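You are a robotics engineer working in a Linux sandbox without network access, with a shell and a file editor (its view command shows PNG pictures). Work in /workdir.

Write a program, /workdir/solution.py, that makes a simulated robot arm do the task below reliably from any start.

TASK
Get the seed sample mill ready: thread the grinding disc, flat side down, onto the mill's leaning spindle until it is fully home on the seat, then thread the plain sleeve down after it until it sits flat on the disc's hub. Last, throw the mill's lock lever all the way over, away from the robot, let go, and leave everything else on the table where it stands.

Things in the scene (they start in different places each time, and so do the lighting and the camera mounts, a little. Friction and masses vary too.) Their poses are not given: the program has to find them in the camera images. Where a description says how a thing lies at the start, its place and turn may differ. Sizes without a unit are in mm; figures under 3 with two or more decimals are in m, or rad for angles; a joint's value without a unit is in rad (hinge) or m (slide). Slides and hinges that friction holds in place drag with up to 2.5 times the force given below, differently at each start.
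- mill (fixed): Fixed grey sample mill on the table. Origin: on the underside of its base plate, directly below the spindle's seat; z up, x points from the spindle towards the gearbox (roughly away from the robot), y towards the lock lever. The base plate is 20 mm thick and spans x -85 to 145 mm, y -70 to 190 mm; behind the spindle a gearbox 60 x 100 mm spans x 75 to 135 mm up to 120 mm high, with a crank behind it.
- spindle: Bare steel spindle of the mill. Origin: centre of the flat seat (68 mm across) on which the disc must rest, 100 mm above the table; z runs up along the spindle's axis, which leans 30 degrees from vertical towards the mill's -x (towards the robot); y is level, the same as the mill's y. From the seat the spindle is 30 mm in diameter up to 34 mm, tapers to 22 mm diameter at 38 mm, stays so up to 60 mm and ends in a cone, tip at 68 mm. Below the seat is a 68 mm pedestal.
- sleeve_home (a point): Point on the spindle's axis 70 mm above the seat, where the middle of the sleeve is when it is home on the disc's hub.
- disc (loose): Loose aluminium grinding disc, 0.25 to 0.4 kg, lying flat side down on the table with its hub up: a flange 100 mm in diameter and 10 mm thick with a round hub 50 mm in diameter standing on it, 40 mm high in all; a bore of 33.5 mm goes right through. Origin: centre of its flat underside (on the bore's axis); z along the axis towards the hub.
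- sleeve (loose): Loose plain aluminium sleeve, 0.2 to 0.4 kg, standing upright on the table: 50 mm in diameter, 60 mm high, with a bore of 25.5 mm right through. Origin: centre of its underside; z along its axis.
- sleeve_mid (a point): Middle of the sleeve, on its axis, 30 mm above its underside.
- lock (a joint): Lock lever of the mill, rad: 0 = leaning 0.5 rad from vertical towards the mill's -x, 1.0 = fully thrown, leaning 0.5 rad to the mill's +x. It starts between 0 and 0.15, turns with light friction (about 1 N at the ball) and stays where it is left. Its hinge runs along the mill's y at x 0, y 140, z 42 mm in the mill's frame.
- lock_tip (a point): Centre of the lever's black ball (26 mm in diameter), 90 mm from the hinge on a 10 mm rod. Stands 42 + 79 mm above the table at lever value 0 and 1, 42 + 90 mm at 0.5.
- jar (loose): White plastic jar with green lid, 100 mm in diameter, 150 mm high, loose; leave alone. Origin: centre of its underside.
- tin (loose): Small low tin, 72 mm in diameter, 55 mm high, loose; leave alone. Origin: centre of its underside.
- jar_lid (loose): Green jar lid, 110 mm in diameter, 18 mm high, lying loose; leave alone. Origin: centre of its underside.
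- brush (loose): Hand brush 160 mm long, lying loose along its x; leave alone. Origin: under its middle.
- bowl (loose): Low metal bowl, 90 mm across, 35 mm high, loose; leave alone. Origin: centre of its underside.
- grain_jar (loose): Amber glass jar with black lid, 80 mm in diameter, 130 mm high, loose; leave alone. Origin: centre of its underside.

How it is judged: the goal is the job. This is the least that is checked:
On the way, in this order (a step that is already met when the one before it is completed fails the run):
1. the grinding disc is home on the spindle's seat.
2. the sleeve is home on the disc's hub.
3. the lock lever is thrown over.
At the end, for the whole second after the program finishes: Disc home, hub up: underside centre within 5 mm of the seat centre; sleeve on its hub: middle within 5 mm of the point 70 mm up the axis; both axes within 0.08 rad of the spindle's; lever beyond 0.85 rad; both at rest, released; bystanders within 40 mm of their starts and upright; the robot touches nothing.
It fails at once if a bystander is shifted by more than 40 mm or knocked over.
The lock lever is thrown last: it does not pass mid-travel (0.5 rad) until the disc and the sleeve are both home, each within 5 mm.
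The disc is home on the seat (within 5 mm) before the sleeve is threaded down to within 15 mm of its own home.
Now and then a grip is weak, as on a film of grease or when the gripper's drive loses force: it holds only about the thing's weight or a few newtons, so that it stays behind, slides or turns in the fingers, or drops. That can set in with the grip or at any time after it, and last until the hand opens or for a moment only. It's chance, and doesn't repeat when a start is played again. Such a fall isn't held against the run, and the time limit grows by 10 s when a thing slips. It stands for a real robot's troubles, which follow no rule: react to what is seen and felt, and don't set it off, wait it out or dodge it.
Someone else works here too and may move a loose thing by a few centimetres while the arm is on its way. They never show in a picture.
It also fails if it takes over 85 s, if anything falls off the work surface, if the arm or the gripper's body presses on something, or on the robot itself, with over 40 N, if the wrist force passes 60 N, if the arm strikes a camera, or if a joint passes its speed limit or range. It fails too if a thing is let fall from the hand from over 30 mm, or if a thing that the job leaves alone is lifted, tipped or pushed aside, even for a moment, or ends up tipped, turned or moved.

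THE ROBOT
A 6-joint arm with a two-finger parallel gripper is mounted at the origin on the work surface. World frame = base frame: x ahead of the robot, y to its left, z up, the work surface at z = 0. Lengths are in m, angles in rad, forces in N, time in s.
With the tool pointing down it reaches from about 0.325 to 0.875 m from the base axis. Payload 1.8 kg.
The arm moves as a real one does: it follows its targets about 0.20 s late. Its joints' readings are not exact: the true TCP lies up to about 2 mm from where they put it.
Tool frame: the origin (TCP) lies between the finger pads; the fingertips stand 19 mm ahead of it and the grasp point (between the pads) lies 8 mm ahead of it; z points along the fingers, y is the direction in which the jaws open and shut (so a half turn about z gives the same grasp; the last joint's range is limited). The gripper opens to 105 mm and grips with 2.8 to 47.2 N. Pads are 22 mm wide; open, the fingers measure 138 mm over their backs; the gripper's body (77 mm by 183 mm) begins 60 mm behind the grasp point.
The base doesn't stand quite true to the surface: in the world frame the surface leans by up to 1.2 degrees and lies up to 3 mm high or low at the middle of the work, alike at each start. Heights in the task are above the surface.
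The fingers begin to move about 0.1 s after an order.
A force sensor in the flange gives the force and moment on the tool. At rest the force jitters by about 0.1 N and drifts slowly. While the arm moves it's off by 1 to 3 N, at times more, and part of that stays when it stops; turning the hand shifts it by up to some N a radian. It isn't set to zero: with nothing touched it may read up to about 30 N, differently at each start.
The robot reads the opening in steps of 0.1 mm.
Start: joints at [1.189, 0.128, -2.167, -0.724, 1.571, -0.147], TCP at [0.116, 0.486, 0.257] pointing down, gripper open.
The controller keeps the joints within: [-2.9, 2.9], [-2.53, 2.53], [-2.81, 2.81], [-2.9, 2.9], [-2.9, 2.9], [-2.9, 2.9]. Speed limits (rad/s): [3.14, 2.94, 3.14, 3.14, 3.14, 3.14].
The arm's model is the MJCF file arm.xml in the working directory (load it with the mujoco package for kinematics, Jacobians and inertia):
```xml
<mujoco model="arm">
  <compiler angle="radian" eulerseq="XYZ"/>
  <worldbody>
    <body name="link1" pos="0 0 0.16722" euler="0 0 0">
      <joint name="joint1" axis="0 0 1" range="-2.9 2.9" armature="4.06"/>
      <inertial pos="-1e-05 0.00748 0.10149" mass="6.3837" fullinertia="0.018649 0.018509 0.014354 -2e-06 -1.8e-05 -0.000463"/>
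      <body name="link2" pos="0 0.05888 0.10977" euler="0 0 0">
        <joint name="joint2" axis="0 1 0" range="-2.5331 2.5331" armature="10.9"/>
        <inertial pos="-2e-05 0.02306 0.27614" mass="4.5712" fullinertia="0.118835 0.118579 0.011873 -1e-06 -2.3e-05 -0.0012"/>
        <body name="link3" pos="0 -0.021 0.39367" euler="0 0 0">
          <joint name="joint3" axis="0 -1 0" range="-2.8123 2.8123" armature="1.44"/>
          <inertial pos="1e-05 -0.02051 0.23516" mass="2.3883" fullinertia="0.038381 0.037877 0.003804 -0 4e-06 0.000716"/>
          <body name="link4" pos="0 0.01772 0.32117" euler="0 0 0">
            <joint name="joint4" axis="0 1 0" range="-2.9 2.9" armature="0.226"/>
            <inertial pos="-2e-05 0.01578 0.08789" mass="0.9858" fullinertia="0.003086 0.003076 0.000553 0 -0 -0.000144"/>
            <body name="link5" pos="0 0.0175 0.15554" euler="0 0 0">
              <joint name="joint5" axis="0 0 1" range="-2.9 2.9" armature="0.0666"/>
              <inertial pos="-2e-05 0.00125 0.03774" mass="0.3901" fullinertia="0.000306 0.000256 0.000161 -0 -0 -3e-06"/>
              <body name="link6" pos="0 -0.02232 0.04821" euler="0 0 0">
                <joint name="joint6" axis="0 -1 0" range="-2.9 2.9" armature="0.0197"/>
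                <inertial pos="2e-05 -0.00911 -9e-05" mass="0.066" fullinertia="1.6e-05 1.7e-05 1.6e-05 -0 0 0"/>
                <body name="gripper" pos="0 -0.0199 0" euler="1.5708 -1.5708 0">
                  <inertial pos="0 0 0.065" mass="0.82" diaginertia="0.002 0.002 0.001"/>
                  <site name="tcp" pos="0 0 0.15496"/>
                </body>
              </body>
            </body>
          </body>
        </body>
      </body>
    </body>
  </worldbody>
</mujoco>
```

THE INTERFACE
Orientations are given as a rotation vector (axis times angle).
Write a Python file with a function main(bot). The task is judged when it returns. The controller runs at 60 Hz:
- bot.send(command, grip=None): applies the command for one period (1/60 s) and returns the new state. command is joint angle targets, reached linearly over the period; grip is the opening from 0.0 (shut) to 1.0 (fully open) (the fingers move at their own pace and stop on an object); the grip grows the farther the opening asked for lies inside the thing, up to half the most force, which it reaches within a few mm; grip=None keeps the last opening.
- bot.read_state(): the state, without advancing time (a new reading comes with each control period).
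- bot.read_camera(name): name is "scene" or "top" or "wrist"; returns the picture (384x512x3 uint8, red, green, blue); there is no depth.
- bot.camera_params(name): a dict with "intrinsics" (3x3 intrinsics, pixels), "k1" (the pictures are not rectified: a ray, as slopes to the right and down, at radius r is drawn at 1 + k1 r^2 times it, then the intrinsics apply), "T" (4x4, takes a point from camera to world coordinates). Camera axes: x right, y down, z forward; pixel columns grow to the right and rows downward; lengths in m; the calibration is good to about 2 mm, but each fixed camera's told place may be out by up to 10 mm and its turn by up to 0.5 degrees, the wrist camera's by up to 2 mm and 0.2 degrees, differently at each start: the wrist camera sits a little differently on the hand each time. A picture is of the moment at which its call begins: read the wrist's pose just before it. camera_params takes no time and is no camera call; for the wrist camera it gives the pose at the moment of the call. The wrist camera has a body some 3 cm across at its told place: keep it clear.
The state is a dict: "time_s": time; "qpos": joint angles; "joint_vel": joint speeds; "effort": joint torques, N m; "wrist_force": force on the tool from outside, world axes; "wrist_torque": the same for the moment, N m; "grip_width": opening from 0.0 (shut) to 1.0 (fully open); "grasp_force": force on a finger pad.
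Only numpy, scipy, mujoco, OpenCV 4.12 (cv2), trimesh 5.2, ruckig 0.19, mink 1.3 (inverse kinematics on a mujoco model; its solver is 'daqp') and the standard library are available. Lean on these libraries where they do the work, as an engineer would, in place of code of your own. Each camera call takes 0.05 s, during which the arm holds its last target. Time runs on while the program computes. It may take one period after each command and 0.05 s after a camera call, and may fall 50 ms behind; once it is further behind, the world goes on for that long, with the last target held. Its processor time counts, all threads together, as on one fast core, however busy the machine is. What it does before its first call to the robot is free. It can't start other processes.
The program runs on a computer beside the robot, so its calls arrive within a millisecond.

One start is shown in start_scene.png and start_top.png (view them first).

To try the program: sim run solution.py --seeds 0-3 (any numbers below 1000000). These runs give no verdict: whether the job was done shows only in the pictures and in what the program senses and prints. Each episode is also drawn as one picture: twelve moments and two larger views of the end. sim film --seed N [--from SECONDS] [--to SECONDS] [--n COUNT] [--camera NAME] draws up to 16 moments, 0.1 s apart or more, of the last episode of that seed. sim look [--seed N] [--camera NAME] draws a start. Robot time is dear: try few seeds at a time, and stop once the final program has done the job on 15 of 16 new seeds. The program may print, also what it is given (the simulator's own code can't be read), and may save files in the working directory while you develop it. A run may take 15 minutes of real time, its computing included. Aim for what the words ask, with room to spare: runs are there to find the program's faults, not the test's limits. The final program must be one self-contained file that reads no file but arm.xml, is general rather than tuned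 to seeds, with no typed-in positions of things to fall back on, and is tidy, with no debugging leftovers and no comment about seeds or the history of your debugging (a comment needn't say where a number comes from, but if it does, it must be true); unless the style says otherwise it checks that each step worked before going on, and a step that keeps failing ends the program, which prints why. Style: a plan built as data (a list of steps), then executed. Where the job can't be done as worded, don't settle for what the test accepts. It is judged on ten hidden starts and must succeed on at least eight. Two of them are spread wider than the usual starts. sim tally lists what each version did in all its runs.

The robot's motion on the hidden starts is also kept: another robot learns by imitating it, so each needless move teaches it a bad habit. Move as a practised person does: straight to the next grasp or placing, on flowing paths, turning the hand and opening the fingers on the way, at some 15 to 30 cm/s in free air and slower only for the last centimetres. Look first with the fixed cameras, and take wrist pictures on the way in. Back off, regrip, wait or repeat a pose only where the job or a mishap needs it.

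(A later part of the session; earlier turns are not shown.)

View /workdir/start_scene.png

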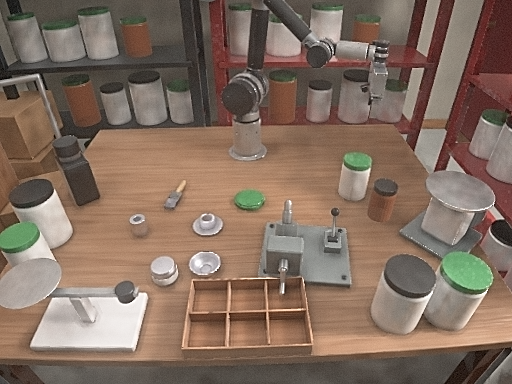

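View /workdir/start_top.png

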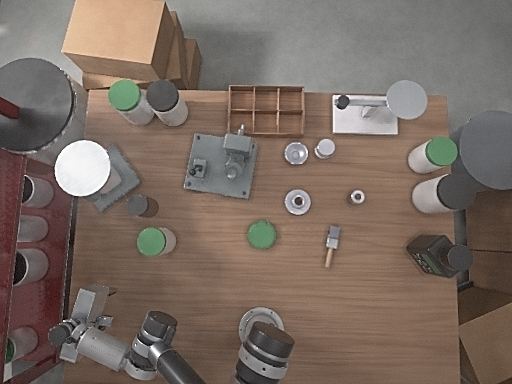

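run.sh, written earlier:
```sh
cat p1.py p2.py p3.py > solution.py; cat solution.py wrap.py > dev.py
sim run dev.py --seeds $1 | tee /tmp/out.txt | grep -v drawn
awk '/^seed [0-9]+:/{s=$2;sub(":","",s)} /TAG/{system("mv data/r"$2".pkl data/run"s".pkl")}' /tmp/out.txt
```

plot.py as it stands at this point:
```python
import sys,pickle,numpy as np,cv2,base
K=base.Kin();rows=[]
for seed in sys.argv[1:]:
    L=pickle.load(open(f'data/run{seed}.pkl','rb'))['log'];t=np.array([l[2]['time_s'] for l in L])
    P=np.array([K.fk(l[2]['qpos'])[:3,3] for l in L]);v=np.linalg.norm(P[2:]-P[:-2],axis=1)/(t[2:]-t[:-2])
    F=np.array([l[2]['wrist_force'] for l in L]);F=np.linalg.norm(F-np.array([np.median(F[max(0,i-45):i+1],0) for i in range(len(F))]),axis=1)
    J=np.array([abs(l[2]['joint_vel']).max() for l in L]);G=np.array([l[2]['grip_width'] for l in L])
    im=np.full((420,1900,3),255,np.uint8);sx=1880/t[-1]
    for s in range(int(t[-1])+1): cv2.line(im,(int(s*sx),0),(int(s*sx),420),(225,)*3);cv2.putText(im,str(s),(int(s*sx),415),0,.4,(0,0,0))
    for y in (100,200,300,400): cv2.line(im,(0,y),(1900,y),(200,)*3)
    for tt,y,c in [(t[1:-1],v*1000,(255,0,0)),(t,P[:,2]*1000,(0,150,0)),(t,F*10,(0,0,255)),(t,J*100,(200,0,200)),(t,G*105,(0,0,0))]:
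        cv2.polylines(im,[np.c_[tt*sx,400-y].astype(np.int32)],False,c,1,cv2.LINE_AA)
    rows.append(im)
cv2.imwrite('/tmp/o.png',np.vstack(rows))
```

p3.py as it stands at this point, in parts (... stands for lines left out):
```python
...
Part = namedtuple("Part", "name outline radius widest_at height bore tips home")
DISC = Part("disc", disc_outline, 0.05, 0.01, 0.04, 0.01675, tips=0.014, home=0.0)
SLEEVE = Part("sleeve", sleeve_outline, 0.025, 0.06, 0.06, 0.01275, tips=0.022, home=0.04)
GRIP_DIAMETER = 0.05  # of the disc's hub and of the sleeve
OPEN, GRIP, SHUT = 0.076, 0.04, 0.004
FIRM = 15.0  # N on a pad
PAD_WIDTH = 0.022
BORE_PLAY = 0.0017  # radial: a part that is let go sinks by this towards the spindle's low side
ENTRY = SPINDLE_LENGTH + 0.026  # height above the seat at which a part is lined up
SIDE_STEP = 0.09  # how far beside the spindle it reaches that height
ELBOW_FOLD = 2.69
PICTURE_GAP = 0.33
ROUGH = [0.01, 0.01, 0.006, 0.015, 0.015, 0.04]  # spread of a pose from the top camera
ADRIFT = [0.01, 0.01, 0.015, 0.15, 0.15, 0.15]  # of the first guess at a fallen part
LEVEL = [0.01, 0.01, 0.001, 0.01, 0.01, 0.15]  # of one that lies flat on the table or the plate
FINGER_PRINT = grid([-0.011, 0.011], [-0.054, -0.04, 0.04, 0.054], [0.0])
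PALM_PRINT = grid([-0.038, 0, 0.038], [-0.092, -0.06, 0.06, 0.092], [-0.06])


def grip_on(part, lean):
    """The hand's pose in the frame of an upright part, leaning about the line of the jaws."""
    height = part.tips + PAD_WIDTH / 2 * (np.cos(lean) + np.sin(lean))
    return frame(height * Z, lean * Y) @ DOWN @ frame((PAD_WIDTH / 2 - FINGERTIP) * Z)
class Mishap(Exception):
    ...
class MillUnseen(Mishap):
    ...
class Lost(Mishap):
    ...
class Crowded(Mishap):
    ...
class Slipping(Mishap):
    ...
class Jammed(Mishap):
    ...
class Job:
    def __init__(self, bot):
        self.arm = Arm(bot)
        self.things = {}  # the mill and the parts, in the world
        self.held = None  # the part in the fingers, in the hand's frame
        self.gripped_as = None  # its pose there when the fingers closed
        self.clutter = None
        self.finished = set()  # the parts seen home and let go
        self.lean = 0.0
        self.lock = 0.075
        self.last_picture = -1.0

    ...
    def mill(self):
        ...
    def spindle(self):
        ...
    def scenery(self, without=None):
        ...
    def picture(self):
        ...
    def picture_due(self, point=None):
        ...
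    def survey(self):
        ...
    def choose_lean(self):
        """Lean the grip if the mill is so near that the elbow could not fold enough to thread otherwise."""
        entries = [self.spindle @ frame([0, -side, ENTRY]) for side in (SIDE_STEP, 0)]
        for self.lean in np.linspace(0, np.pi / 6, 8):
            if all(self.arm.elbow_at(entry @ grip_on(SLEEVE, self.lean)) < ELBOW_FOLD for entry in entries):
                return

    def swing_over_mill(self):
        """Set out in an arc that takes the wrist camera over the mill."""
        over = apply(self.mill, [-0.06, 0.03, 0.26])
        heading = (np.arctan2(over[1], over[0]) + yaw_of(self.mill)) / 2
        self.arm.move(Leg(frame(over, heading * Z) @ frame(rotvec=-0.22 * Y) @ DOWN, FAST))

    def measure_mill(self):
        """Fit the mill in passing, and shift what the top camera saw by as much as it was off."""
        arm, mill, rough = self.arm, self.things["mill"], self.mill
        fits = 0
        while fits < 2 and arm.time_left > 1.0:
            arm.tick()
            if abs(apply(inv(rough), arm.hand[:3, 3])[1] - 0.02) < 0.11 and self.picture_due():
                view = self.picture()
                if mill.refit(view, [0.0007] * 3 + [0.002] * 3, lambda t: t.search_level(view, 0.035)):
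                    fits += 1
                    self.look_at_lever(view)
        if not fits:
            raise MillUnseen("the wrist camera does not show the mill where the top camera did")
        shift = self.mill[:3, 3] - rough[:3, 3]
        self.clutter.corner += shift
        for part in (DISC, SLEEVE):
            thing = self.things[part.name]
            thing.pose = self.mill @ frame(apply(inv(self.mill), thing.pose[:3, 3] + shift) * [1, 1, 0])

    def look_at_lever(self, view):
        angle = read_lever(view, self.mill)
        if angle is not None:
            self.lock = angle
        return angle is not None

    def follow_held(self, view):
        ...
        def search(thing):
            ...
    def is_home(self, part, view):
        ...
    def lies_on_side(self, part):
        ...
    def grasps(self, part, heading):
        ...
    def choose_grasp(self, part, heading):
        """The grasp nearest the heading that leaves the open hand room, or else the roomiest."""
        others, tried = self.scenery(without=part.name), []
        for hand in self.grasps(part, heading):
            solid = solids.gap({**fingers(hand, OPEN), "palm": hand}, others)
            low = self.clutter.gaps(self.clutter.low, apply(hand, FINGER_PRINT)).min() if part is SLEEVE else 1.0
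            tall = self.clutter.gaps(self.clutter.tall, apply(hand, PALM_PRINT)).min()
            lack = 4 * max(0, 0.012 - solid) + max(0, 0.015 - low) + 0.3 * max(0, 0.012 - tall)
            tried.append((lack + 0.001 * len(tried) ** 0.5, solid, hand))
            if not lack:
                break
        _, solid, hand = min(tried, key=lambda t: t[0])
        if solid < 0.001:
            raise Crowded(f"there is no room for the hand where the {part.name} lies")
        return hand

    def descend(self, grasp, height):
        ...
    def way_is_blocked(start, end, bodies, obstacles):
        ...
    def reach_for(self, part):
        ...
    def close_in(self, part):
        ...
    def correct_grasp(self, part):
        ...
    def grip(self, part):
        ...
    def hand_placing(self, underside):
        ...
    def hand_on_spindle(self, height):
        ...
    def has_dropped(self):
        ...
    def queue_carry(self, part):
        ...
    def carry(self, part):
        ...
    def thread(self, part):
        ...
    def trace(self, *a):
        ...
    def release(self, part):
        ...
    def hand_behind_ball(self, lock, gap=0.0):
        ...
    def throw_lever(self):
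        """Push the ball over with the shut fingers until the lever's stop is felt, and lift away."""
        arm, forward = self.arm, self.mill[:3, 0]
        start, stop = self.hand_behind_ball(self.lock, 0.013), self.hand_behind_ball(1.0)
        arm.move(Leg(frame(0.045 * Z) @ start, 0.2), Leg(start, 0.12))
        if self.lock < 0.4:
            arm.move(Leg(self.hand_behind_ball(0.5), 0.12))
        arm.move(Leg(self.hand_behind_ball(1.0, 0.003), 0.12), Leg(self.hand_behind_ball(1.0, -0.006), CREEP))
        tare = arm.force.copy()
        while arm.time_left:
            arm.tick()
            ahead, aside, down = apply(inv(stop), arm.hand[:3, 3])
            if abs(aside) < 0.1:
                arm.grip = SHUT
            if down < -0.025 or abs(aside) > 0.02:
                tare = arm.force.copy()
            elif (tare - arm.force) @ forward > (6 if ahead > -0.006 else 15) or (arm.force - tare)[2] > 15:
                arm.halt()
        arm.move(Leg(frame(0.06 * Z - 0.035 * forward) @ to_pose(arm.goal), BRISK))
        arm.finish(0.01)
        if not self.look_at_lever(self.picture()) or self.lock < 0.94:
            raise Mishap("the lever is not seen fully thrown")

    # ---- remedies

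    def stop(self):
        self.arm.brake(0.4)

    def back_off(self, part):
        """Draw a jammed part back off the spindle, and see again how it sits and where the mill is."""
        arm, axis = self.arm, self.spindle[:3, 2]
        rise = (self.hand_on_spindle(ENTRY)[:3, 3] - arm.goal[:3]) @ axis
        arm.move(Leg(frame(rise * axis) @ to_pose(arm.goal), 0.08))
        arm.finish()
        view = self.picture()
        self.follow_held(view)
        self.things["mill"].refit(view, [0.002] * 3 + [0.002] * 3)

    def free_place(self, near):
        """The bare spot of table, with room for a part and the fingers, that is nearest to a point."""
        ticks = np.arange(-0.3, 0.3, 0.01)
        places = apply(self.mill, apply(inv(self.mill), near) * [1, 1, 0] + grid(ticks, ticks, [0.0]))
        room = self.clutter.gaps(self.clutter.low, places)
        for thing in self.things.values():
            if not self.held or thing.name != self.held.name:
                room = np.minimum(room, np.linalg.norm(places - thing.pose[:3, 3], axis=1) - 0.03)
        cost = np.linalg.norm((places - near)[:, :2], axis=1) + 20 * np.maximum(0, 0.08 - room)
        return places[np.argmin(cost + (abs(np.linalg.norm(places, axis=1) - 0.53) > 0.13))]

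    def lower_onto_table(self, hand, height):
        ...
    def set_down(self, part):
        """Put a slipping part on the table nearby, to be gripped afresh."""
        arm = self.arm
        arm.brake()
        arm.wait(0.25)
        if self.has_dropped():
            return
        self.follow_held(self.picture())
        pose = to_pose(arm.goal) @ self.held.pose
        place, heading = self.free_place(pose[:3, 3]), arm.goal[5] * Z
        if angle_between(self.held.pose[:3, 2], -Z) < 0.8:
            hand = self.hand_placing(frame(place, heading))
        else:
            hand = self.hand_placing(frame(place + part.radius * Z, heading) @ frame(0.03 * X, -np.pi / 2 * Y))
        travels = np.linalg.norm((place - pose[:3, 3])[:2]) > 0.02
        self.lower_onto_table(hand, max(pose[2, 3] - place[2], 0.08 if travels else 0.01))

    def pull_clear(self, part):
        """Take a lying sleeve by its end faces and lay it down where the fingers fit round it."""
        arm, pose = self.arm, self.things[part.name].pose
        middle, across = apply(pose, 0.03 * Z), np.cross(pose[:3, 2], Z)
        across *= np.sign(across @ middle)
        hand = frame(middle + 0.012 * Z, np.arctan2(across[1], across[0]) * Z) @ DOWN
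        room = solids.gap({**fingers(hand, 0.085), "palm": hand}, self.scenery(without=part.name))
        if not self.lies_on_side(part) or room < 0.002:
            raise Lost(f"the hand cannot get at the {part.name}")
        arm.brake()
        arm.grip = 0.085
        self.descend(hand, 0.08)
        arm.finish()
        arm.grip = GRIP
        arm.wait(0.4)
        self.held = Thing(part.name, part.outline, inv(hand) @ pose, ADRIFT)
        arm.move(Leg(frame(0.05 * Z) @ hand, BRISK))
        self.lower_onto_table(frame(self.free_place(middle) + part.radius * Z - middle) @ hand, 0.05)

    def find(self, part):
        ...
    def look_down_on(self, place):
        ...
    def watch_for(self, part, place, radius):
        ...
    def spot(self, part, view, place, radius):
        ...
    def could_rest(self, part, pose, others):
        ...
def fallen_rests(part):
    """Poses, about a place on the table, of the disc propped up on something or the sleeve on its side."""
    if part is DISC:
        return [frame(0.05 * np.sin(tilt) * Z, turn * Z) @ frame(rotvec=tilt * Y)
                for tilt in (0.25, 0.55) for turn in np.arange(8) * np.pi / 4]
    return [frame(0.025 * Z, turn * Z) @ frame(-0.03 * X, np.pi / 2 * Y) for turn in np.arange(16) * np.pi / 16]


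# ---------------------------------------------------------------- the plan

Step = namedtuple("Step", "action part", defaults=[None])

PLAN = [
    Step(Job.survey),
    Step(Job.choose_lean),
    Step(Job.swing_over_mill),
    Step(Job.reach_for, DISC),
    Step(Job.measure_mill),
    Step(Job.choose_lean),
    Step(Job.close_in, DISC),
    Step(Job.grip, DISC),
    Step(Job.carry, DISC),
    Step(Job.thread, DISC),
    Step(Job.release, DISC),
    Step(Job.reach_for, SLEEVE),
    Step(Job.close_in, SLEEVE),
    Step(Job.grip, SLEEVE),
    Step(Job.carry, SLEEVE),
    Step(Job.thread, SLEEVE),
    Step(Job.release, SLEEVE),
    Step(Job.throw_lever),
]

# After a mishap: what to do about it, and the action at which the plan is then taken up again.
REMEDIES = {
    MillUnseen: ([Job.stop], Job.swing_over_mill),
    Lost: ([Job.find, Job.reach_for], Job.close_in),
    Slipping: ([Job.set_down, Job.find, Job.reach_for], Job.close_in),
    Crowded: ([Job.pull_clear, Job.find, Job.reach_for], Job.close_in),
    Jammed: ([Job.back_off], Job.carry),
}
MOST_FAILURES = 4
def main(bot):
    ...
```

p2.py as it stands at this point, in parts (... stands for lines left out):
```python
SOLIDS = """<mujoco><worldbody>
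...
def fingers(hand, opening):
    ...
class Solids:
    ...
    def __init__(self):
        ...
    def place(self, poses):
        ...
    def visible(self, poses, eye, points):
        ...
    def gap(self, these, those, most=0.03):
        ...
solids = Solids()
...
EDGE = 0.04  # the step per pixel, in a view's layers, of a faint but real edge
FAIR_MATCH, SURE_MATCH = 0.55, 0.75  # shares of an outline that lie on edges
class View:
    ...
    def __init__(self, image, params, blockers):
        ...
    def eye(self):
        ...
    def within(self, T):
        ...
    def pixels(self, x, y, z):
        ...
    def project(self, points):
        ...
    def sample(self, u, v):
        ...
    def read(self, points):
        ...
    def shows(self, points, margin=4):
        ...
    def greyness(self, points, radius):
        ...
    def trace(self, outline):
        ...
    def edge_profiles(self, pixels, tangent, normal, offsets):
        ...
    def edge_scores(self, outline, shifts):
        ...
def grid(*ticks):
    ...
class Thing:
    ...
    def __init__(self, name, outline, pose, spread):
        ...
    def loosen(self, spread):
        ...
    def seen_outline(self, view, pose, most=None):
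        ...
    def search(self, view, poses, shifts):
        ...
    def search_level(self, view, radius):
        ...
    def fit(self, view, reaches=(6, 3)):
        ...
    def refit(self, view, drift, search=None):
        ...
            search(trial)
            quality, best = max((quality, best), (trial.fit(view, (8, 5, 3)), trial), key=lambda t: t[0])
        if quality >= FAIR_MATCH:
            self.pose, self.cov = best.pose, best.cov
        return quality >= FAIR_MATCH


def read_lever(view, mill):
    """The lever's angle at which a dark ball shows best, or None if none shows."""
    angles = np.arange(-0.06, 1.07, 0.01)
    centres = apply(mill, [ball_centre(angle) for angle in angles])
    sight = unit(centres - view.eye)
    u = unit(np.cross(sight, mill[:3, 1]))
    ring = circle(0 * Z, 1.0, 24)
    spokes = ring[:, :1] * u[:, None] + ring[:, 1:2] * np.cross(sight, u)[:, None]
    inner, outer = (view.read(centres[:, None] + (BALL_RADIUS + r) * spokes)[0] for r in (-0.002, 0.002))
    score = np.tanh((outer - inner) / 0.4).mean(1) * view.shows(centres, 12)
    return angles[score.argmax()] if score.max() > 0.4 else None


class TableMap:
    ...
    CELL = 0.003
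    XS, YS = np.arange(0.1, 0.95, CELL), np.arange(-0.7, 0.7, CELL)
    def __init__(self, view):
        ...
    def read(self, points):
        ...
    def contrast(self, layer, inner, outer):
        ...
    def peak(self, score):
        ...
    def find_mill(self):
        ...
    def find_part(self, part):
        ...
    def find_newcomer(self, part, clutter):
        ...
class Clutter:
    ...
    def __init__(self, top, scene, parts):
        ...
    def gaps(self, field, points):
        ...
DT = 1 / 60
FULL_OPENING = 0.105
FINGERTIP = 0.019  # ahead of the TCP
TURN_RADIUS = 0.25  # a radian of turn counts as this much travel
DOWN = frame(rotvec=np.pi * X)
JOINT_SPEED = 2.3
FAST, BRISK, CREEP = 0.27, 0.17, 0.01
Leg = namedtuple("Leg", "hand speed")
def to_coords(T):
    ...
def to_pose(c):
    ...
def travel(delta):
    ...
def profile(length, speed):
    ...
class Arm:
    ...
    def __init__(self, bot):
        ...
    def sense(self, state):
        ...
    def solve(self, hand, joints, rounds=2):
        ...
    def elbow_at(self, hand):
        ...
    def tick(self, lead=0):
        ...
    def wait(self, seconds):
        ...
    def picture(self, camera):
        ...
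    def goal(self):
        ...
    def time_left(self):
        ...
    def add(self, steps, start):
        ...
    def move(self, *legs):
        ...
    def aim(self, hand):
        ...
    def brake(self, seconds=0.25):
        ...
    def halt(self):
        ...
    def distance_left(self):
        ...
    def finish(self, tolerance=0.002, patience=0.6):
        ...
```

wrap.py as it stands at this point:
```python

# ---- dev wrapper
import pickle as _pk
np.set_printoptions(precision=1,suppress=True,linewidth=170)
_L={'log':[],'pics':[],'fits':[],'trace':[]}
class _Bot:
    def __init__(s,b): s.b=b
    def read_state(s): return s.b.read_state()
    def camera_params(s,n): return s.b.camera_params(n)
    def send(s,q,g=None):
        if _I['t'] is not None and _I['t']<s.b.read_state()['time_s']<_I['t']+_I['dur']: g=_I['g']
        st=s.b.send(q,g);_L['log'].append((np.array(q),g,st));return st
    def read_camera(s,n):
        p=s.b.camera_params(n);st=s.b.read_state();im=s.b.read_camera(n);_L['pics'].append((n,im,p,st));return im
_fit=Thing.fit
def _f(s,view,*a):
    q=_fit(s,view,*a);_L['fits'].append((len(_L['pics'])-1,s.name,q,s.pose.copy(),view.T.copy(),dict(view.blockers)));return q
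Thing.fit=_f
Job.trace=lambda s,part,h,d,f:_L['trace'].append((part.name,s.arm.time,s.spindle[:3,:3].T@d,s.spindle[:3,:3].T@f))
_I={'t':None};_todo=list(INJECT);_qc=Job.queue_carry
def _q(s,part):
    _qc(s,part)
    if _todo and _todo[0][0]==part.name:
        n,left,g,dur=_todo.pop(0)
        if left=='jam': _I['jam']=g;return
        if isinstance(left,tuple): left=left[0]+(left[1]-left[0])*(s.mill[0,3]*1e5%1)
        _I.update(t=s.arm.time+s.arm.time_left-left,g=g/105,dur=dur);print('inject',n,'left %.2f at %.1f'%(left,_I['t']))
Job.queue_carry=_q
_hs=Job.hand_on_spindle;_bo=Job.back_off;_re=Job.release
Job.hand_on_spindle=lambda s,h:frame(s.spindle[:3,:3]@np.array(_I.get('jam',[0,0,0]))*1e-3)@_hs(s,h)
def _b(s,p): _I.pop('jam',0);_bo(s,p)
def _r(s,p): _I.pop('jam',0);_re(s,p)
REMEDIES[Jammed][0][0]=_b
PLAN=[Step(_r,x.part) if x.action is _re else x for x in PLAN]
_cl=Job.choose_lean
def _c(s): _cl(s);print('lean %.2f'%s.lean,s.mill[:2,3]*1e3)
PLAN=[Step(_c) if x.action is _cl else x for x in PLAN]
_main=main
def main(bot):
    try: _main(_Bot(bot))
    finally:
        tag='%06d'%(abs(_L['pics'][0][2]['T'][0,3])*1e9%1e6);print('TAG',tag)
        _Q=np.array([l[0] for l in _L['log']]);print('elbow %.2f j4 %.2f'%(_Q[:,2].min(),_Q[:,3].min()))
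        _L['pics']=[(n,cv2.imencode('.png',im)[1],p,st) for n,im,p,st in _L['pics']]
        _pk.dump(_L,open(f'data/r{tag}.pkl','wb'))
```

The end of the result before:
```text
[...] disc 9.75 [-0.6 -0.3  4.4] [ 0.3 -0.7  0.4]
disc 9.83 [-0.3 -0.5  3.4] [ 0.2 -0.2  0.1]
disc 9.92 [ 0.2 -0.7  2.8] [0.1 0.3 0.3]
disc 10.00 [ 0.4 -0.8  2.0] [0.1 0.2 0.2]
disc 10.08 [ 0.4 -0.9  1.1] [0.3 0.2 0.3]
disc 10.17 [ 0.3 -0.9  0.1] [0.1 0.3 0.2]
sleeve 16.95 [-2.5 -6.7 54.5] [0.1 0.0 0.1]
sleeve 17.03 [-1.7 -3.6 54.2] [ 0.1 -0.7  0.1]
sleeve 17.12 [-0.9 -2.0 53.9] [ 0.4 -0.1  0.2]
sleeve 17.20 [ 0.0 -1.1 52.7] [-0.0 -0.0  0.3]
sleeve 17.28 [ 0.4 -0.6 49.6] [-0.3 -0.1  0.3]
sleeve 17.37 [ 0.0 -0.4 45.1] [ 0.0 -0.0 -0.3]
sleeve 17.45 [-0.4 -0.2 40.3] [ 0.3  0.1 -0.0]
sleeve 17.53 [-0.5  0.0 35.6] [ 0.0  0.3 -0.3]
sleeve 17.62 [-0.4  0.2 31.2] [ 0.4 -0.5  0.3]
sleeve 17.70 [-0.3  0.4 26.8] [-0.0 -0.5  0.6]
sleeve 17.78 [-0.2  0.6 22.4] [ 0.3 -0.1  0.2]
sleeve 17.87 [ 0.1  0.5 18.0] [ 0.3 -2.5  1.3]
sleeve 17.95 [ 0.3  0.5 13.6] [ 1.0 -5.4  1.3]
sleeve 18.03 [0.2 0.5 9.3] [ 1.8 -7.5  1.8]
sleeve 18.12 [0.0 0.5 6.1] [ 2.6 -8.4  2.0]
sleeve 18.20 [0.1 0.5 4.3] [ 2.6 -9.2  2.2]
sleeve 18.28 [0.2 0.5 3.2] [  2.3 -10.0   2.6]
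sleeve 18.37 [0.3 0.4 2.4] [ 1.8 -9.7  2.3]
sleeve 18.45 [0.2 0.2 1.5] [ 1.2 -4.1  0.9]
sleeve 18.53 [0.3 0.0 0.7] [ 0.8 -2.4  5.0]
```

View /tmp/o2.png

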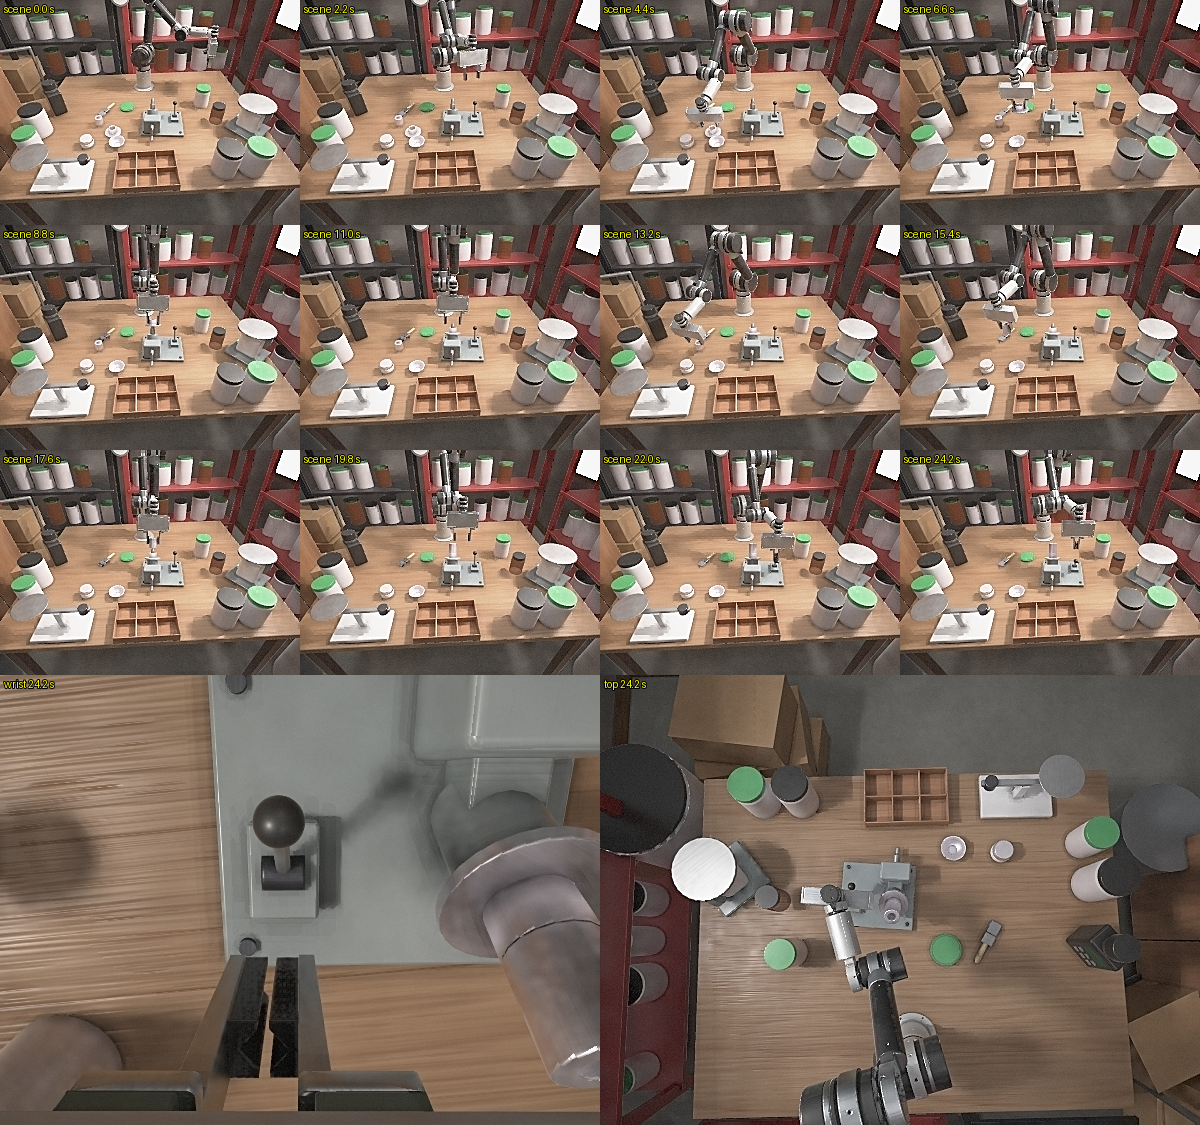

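```bash
cd /workdir; cat > tmill.py <<'E'
import sys,pickle,glob,time
exec(open('solution.py').read())
np.set_printoptions(precision=1,suppress=True,linewidth=190,floatmode='fixed')
ims=[]
for seed in sorted(int(f[8:-4]) for f in glob.glob('data/run*.pkl')):
    L=pickle.load(open(f'data/run{seed}.pkl','rb'));dec=lambda k:(L['pics'][k][1] if L['pics'][k][1].ndim==3 else cv2.imdecode(L['pics'][k][1],1))
    M=Thing('mill',mill_outline,TableMap(View(dec(0),L['pics'][0][2],{})).find_mill()[1],ROUGH);out=''
    for k,f in list({f[0]:f for f in L['fits'] if f[1]=='mill'}.items())[:2]:
        v=View(dec(k),L['pics'][k][2],f[5]);t=time.process_time();ok=M.refit(v,[.0007]*3+[.002]*3,lambda t:t.search_level(v,.035));t=time.process_time()-t
        out+=' | %d %.2f %s %s %.0fms'%(ok,copy.copy(M).fit(v),apply(M.pose@SPINDLE,.05*Z)*1e3,M.pose[:2,2]*57.3,t*1e3)
        if str(seed) in sys.argv:
            im=cv2.resize(dec(k)[...,::-1],None,fx=2,fy=2,interpolation=cv2.INTER_CUBIC)
            for p in v.project(M.seen_outline(v,M.pose)[:,:3]): cv2.circle(im,(int((p[0]*2+.5)*16),int((p[1]*2+.5)*16)),16,(0,0,255),-1,cv2.LINE_AA,4)
            ims.append(im)
    print(seed,out)
if ims:cv2.imwrite('/tmp/o.png',np.vstack([np.hstack(ims[i:i+2]) for i in range(0,len(ims),2)]))
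E
OPENBLAS_NUM_THREADS=1 python tmill.py 32
```

View /tmp/o.png

```text
0  | 1 0.78 [524.5 131.0 140.5] [ 0.8 -0.8] 16ms | 1 0.82 [524.9 131.0 140.2] [ 1.0 -0.8] 5ms
1  | 1 0.76 [463.0  60.5 138.5] [ 0.4 -0.7] 15ms | 1 0.87 [462.8  60.5 137.8] [ 0.3 -0.9] 5ms
2  | 1 0.66 [520.9 102.8 140.4] [ 0.4 -0.9] 16ms | 1 0.72 [521.7 103.5 140.0] [ 0.4 -0.8] 15ms
3  | 1 0.83 [457.2 108.4 142.0] [ 1.0 -0.8] 25ms | 1 0.82 [457.7 108.6 141.9] [ 1.0 -0.7] 7ms
4  | 1 0.73 [563.3 127.3 138.1] [ 0.2 -0.9] 15ms | 1 0.83 [563.7 127.4 137.9] [ 0.3 -0.8] 5ms
5  | 1 0.85 [555.7  89.1 138.1] [ 0.9 -1.3] 5ms | 1 0.88 [556.3  89.9 137.9] [ 0.8 -1.0] 5ms
6  | 1 0.67 [538.2 106.4 140.9] [ 0.7 -0.7] 15ms | 1 0.85 [538.7 106.2 140.9] [ 0.9 -0.8] 5ms
7  | 1 0.76 [437.4 137.1 141.8] [ 0.9 -0.6] 5ms | 1 0.88 [437.6 137.5 141.5] [ 1.0 -0.6] 5ms
20  | 1 0.82 [522.5 116.3 140.0] [ 0.9 -0.9] 16ms | 1 0.80 [523.1 116.5 140.1] [ 1.0 -0.8] 5ms
21  | 1 0.83 [464.5 236.0 140.6] [ 0.1 -0.7] 16ms | 1 0.81 [464.7 235.9 140.0] [ 0.3 -0.7] 5ms
22  | 1 0.84 [527.2  89.8 141.8] [ 0.5 -0.1] 6ms | 1 0.87 [528.7  88.7 139.3] [ 0.9 -0.6] 5ms
23  | 1 0.82 [565.4 114.5 139.1] [ 0.4 -0.6] 15ms | 1 0.88 [565.4 114.6 139.5] [ 0.5 -0.8] 5ms
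30  | 1 0.68 [519.7 110.5 142.8] [ 0.6 -0.9] 16ms | 1 0.70 [522.1 109.2 142.4] [ 0.7 -1.2] 16ms
31  | 1 0.89 [536.2 163.0 140.4] [ 0.3 -0.0] 14ms | 1 0.92 [538.8 160.9 140.7] [ 0.7 -0.8] 5ms
32  | 1 0.69 [434.6  56.7 143.6] [-0.2  0.4] 16ms | 1 0.59 [435.8  56.7 143.3] [-0.1  0.2] 17ms
```

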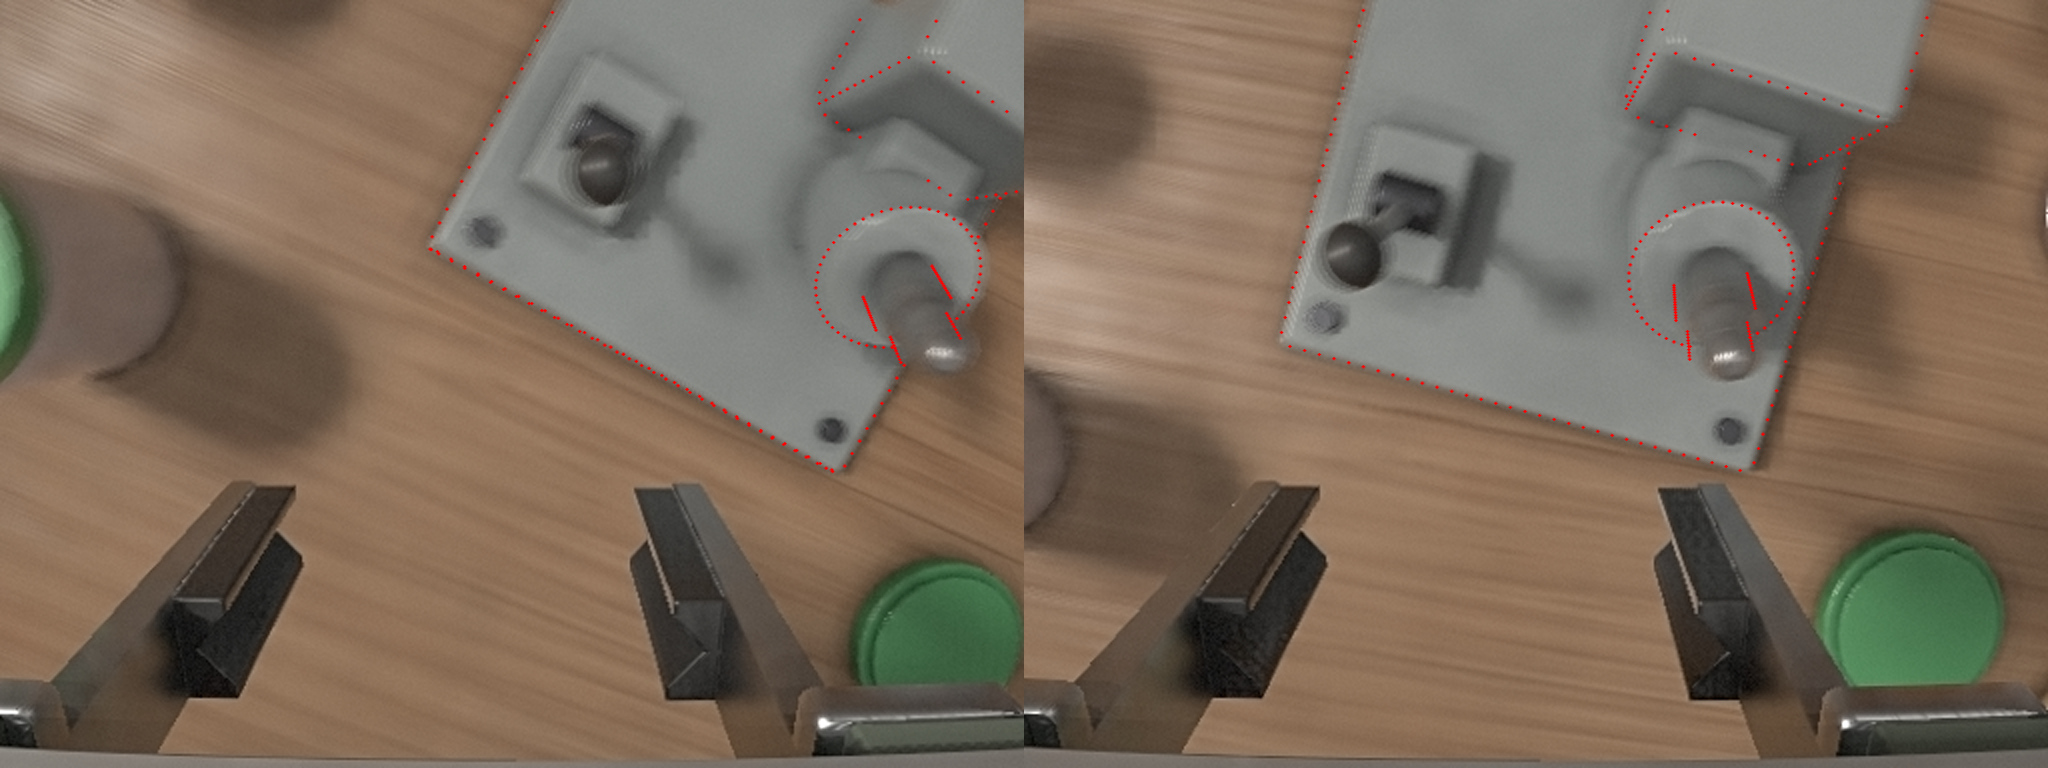

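```bash
cd /workdir; python - <<'E'
s=open('p3.py').read()
a=s.index("    def swing_over_mill");b=s.index("        if not fits:")
s=s[:a]+'''    def swing_over_mill(self):
        """Set out in an arc over the mill, easing off and holding the hand steady there for the camera."""
        over = apply(self.mill, VIEWPOINT)
        heading = (np.arctan2(over[1], over[0]) + yaw_of(self.mill)) / 2
        hand = frame(over, heading * Z) @ frame(rotvec=-0.25 * Y) @ DOWN
        self.arm.move(Leg(hand @ frame(-0.06 * Y), FAST), Leg(hand @ frame(0.05 * Y), self.viewing_speed))

    def measure_mill(self):
        """Fit the mill in passing, and shift what the top camera saw by as much as it was off."""
        arm, mill, rough = self.arm, self.things["mill"], self.mill
        while arm.time_left and np.linalg.norm(arm.hand[:3, 3] - apply(rough, VIEWPOINT)) > 0.06:
            arm.tick()
        fits = 0
        for _ in range(3):
            while not self.picture_due():
                arm.tick()
            view = self.picture()
            if mill.refit(view, [0.001] * 3 + [0.004] * 3, lambda t: t.search_level(view, 0.035)):
                fits += 1
                self.look_at_lever(view, up_to=0.25)
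'''+s[b:]
s=s.replace('''    def look_at_lever(self, view):
        angle = read_lever(view, self.mill)''','''    def look_at_lever(self, view, up_to=1.07):
        angle = read_lever(view, self.mill, up_to)''')
s=s.replace("        self.lean = 0.0\n","        self.lean = 0.0  # of the hand on a part that it grips\n        self.viewing_speed = BRISK\n")
s=s.replace('''    def stop(self):
        self.arm.brake(0.4)
''','''    def look_slower(self):
        self.arm.brake(0.4)
        self.viewing_speed /= 2
''').replace("[Job.stop]","[Job.look_slower]")
s=s.replace("PICTURE_GAP = 0.33","VIEWPOINT = np.array([-0.05, 0.04, 0.26])  # for the hand, in the mill's frame\nPICTURE_GAP = 0.33")
s=s.replace("PALM_PRINT = grid([-0.038, 0, 0.038], [-0.092, -0.06, 0.06, 0.092], [-0.06])","PALM_PRINT = np.vstack([grid([-0.038, 0, 0.038], [-0.092, -0.06, 0.06, 0.092], [-0.06]), [0.1, 0.012, -0.135]])")
s=s.replace(".min() if part is SLEEVE else 1.0",".min()").replace("max(0, 0.015 - low)","max(0, 0.012 - low)")
s=s.replace("self.hand_behind_ball(self.lock, 0.013)","self.hand_behind_ball(self.lock, 0.011)")
s=s.replace('''def free_place(self, near):
        """The bare spot of table, with room for a part and the fingers, that is nearest to a point."""''','''def free_place(self, near, radius):
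        """The spot of table nearest to a point that is bare for `radius` around."""''').replace("0.08 - room","radius - room")
s=s.replace("self.free_place(pose[:3, 3]), arm","self.free_place(pose[:3, 3], part.radius + 0.025), arm").replace("self.free_place(middle)","self.free_place(middle, 0.08)")
open('p3.py','w').write(s)
s=open('p2.py').read()
s=s.replace("def read_lever(view, mill):","def read_lever(view, mill, up_to):").replace("np.arange(-0.06, 1.07, 0.01)","np.arange(-0.06, up_to, 0.01)")
open('p2.py','w').write(s)
w=open('wrap.py').read()
w=w.replace("print('lean %.2f'%s.lean,s.mill[:2,3]*1e3)","s.lock!=.075 and print('lean %.2f lock %.2f'%(s.lean,s.lock),s.mill[:3,3]*1e3,s.mill[:2,2]*57.3)")
open('wrap.py','w').write(w)
E
bash run.sh 22-23 "('sleeve',1.15,56,.25),"; bash run.sh 32-33 "('disc',(0.5,1.0),56,.25),"
```

```text
seed 22: ran (32.07 s, 0.92 s of it while the program computed)
  peaks (forces smoothed over 0.04 s; joint_speed as a share of its limit): {'wrist_N': 20.94, 'joint_speed': 0.65}
  printed:
    lean 0.00 lock 0.05 [551.5  92.6  -4.7] [ 0.9 -0.7]
    inject sleeve left 1.15 at 15.4
    15.8 s, carry: the sleeve is slipping in the fingers
    Done at 30.5 s: disc and sleeve home, lever at 1.00 rad.
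    TAG 939180
    elbow -2.58 j4 -2.21
seed 23: ran (25.97 s, 0.68 s of it while the program computed)
  peaks (forces smoothed over 0.04 s; joint_speed as a share of its limit): {'wrist_N': 33.76, 'joint_speed': 0.49}; upsets: ['disc was moved 27 mm at 3.5 s']
  printed:
    lean 0.00 lock 0.01 [588.2 117.   -4.1] [ 1.  -0.6]
    inject sleeve left 1.15 at 16.4
    16.8 s, carry: the sleeve is slipping in the fingers
    17.4 s, reach_for: there is no room for the hand where the sleeve lies
    17.4 s, pull_clear: the hand cannot get at the sleeve
    17.8 s, reach_for: there is no room for the hand where the sleeve lies
    17.8 s, pull_clear: the hand cannot get at the sleeve
    22.7 s, close_in: the sleeve is not where it was
    24.0 s, reach_for: there is no room for the hand where the sleeve lies
    24.0 s, pull_clear: the hand cannot get at the sleeve
    24.4 s, reach_for: there is no room for the hand where the sleeve lies
    Giving up: this step has failed 4 times.
    TAG 699204
    elbow -2.54 j4 -2.08
2 run
seed 32: ran (30.99 s, 0.44 s of it while the program computed)
  peaks (forces smoothed over 0.04 s; joint_speed as a share of its limit): {'wrist_N': 33.59, 'joint_speed': 0.35}
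  printed:
    lean 0.37 lock 0.14 [460.2  54.2  -3.9] [ 0.9 -1.1]
    inject disc left 0.84 at 7.4
    7.9 s, carry: the disc slipped out of the fingers
    Done at 29.4 s: disc and sleeve home, lever at 0.97 rad.
    TAG 168532
    elbow -2.65 j4 -1.65
seed 33: ran (22.27 s, 2.34 s of it while the program computed)
  peaks (forces smoothed over 0.04 s; joint_speed as a share of its limit): {'wrist_N': 4.18, 'joint_speed': 0.51}; upsets: ['disc was moved 18 mm at 3.9 s']
  printed:
    lean 0.00 lock 0.06 [577.6  92.1  -5.3] [ 0.9 -1. ]
    inject disc left 0.55 at 7.5
    8.3 s, thread: the disc slipped out of the fingers at the spindle
    11.7 s, find: the disc cannot be found lying in a way that the hand can take it
    14.7 s, find: the disc cannot be found lying in a way that the hand can take it
    17.6 s, find: the disc cannot be found lying in a way that the hand can take it
    20.6 s, find: the disc cannot be found lying in a way that the hand can take it
    Giving up: this step has failed 4 times.
    TAG 957146
    elbow -2.59 j4 -2.01
2 run
```

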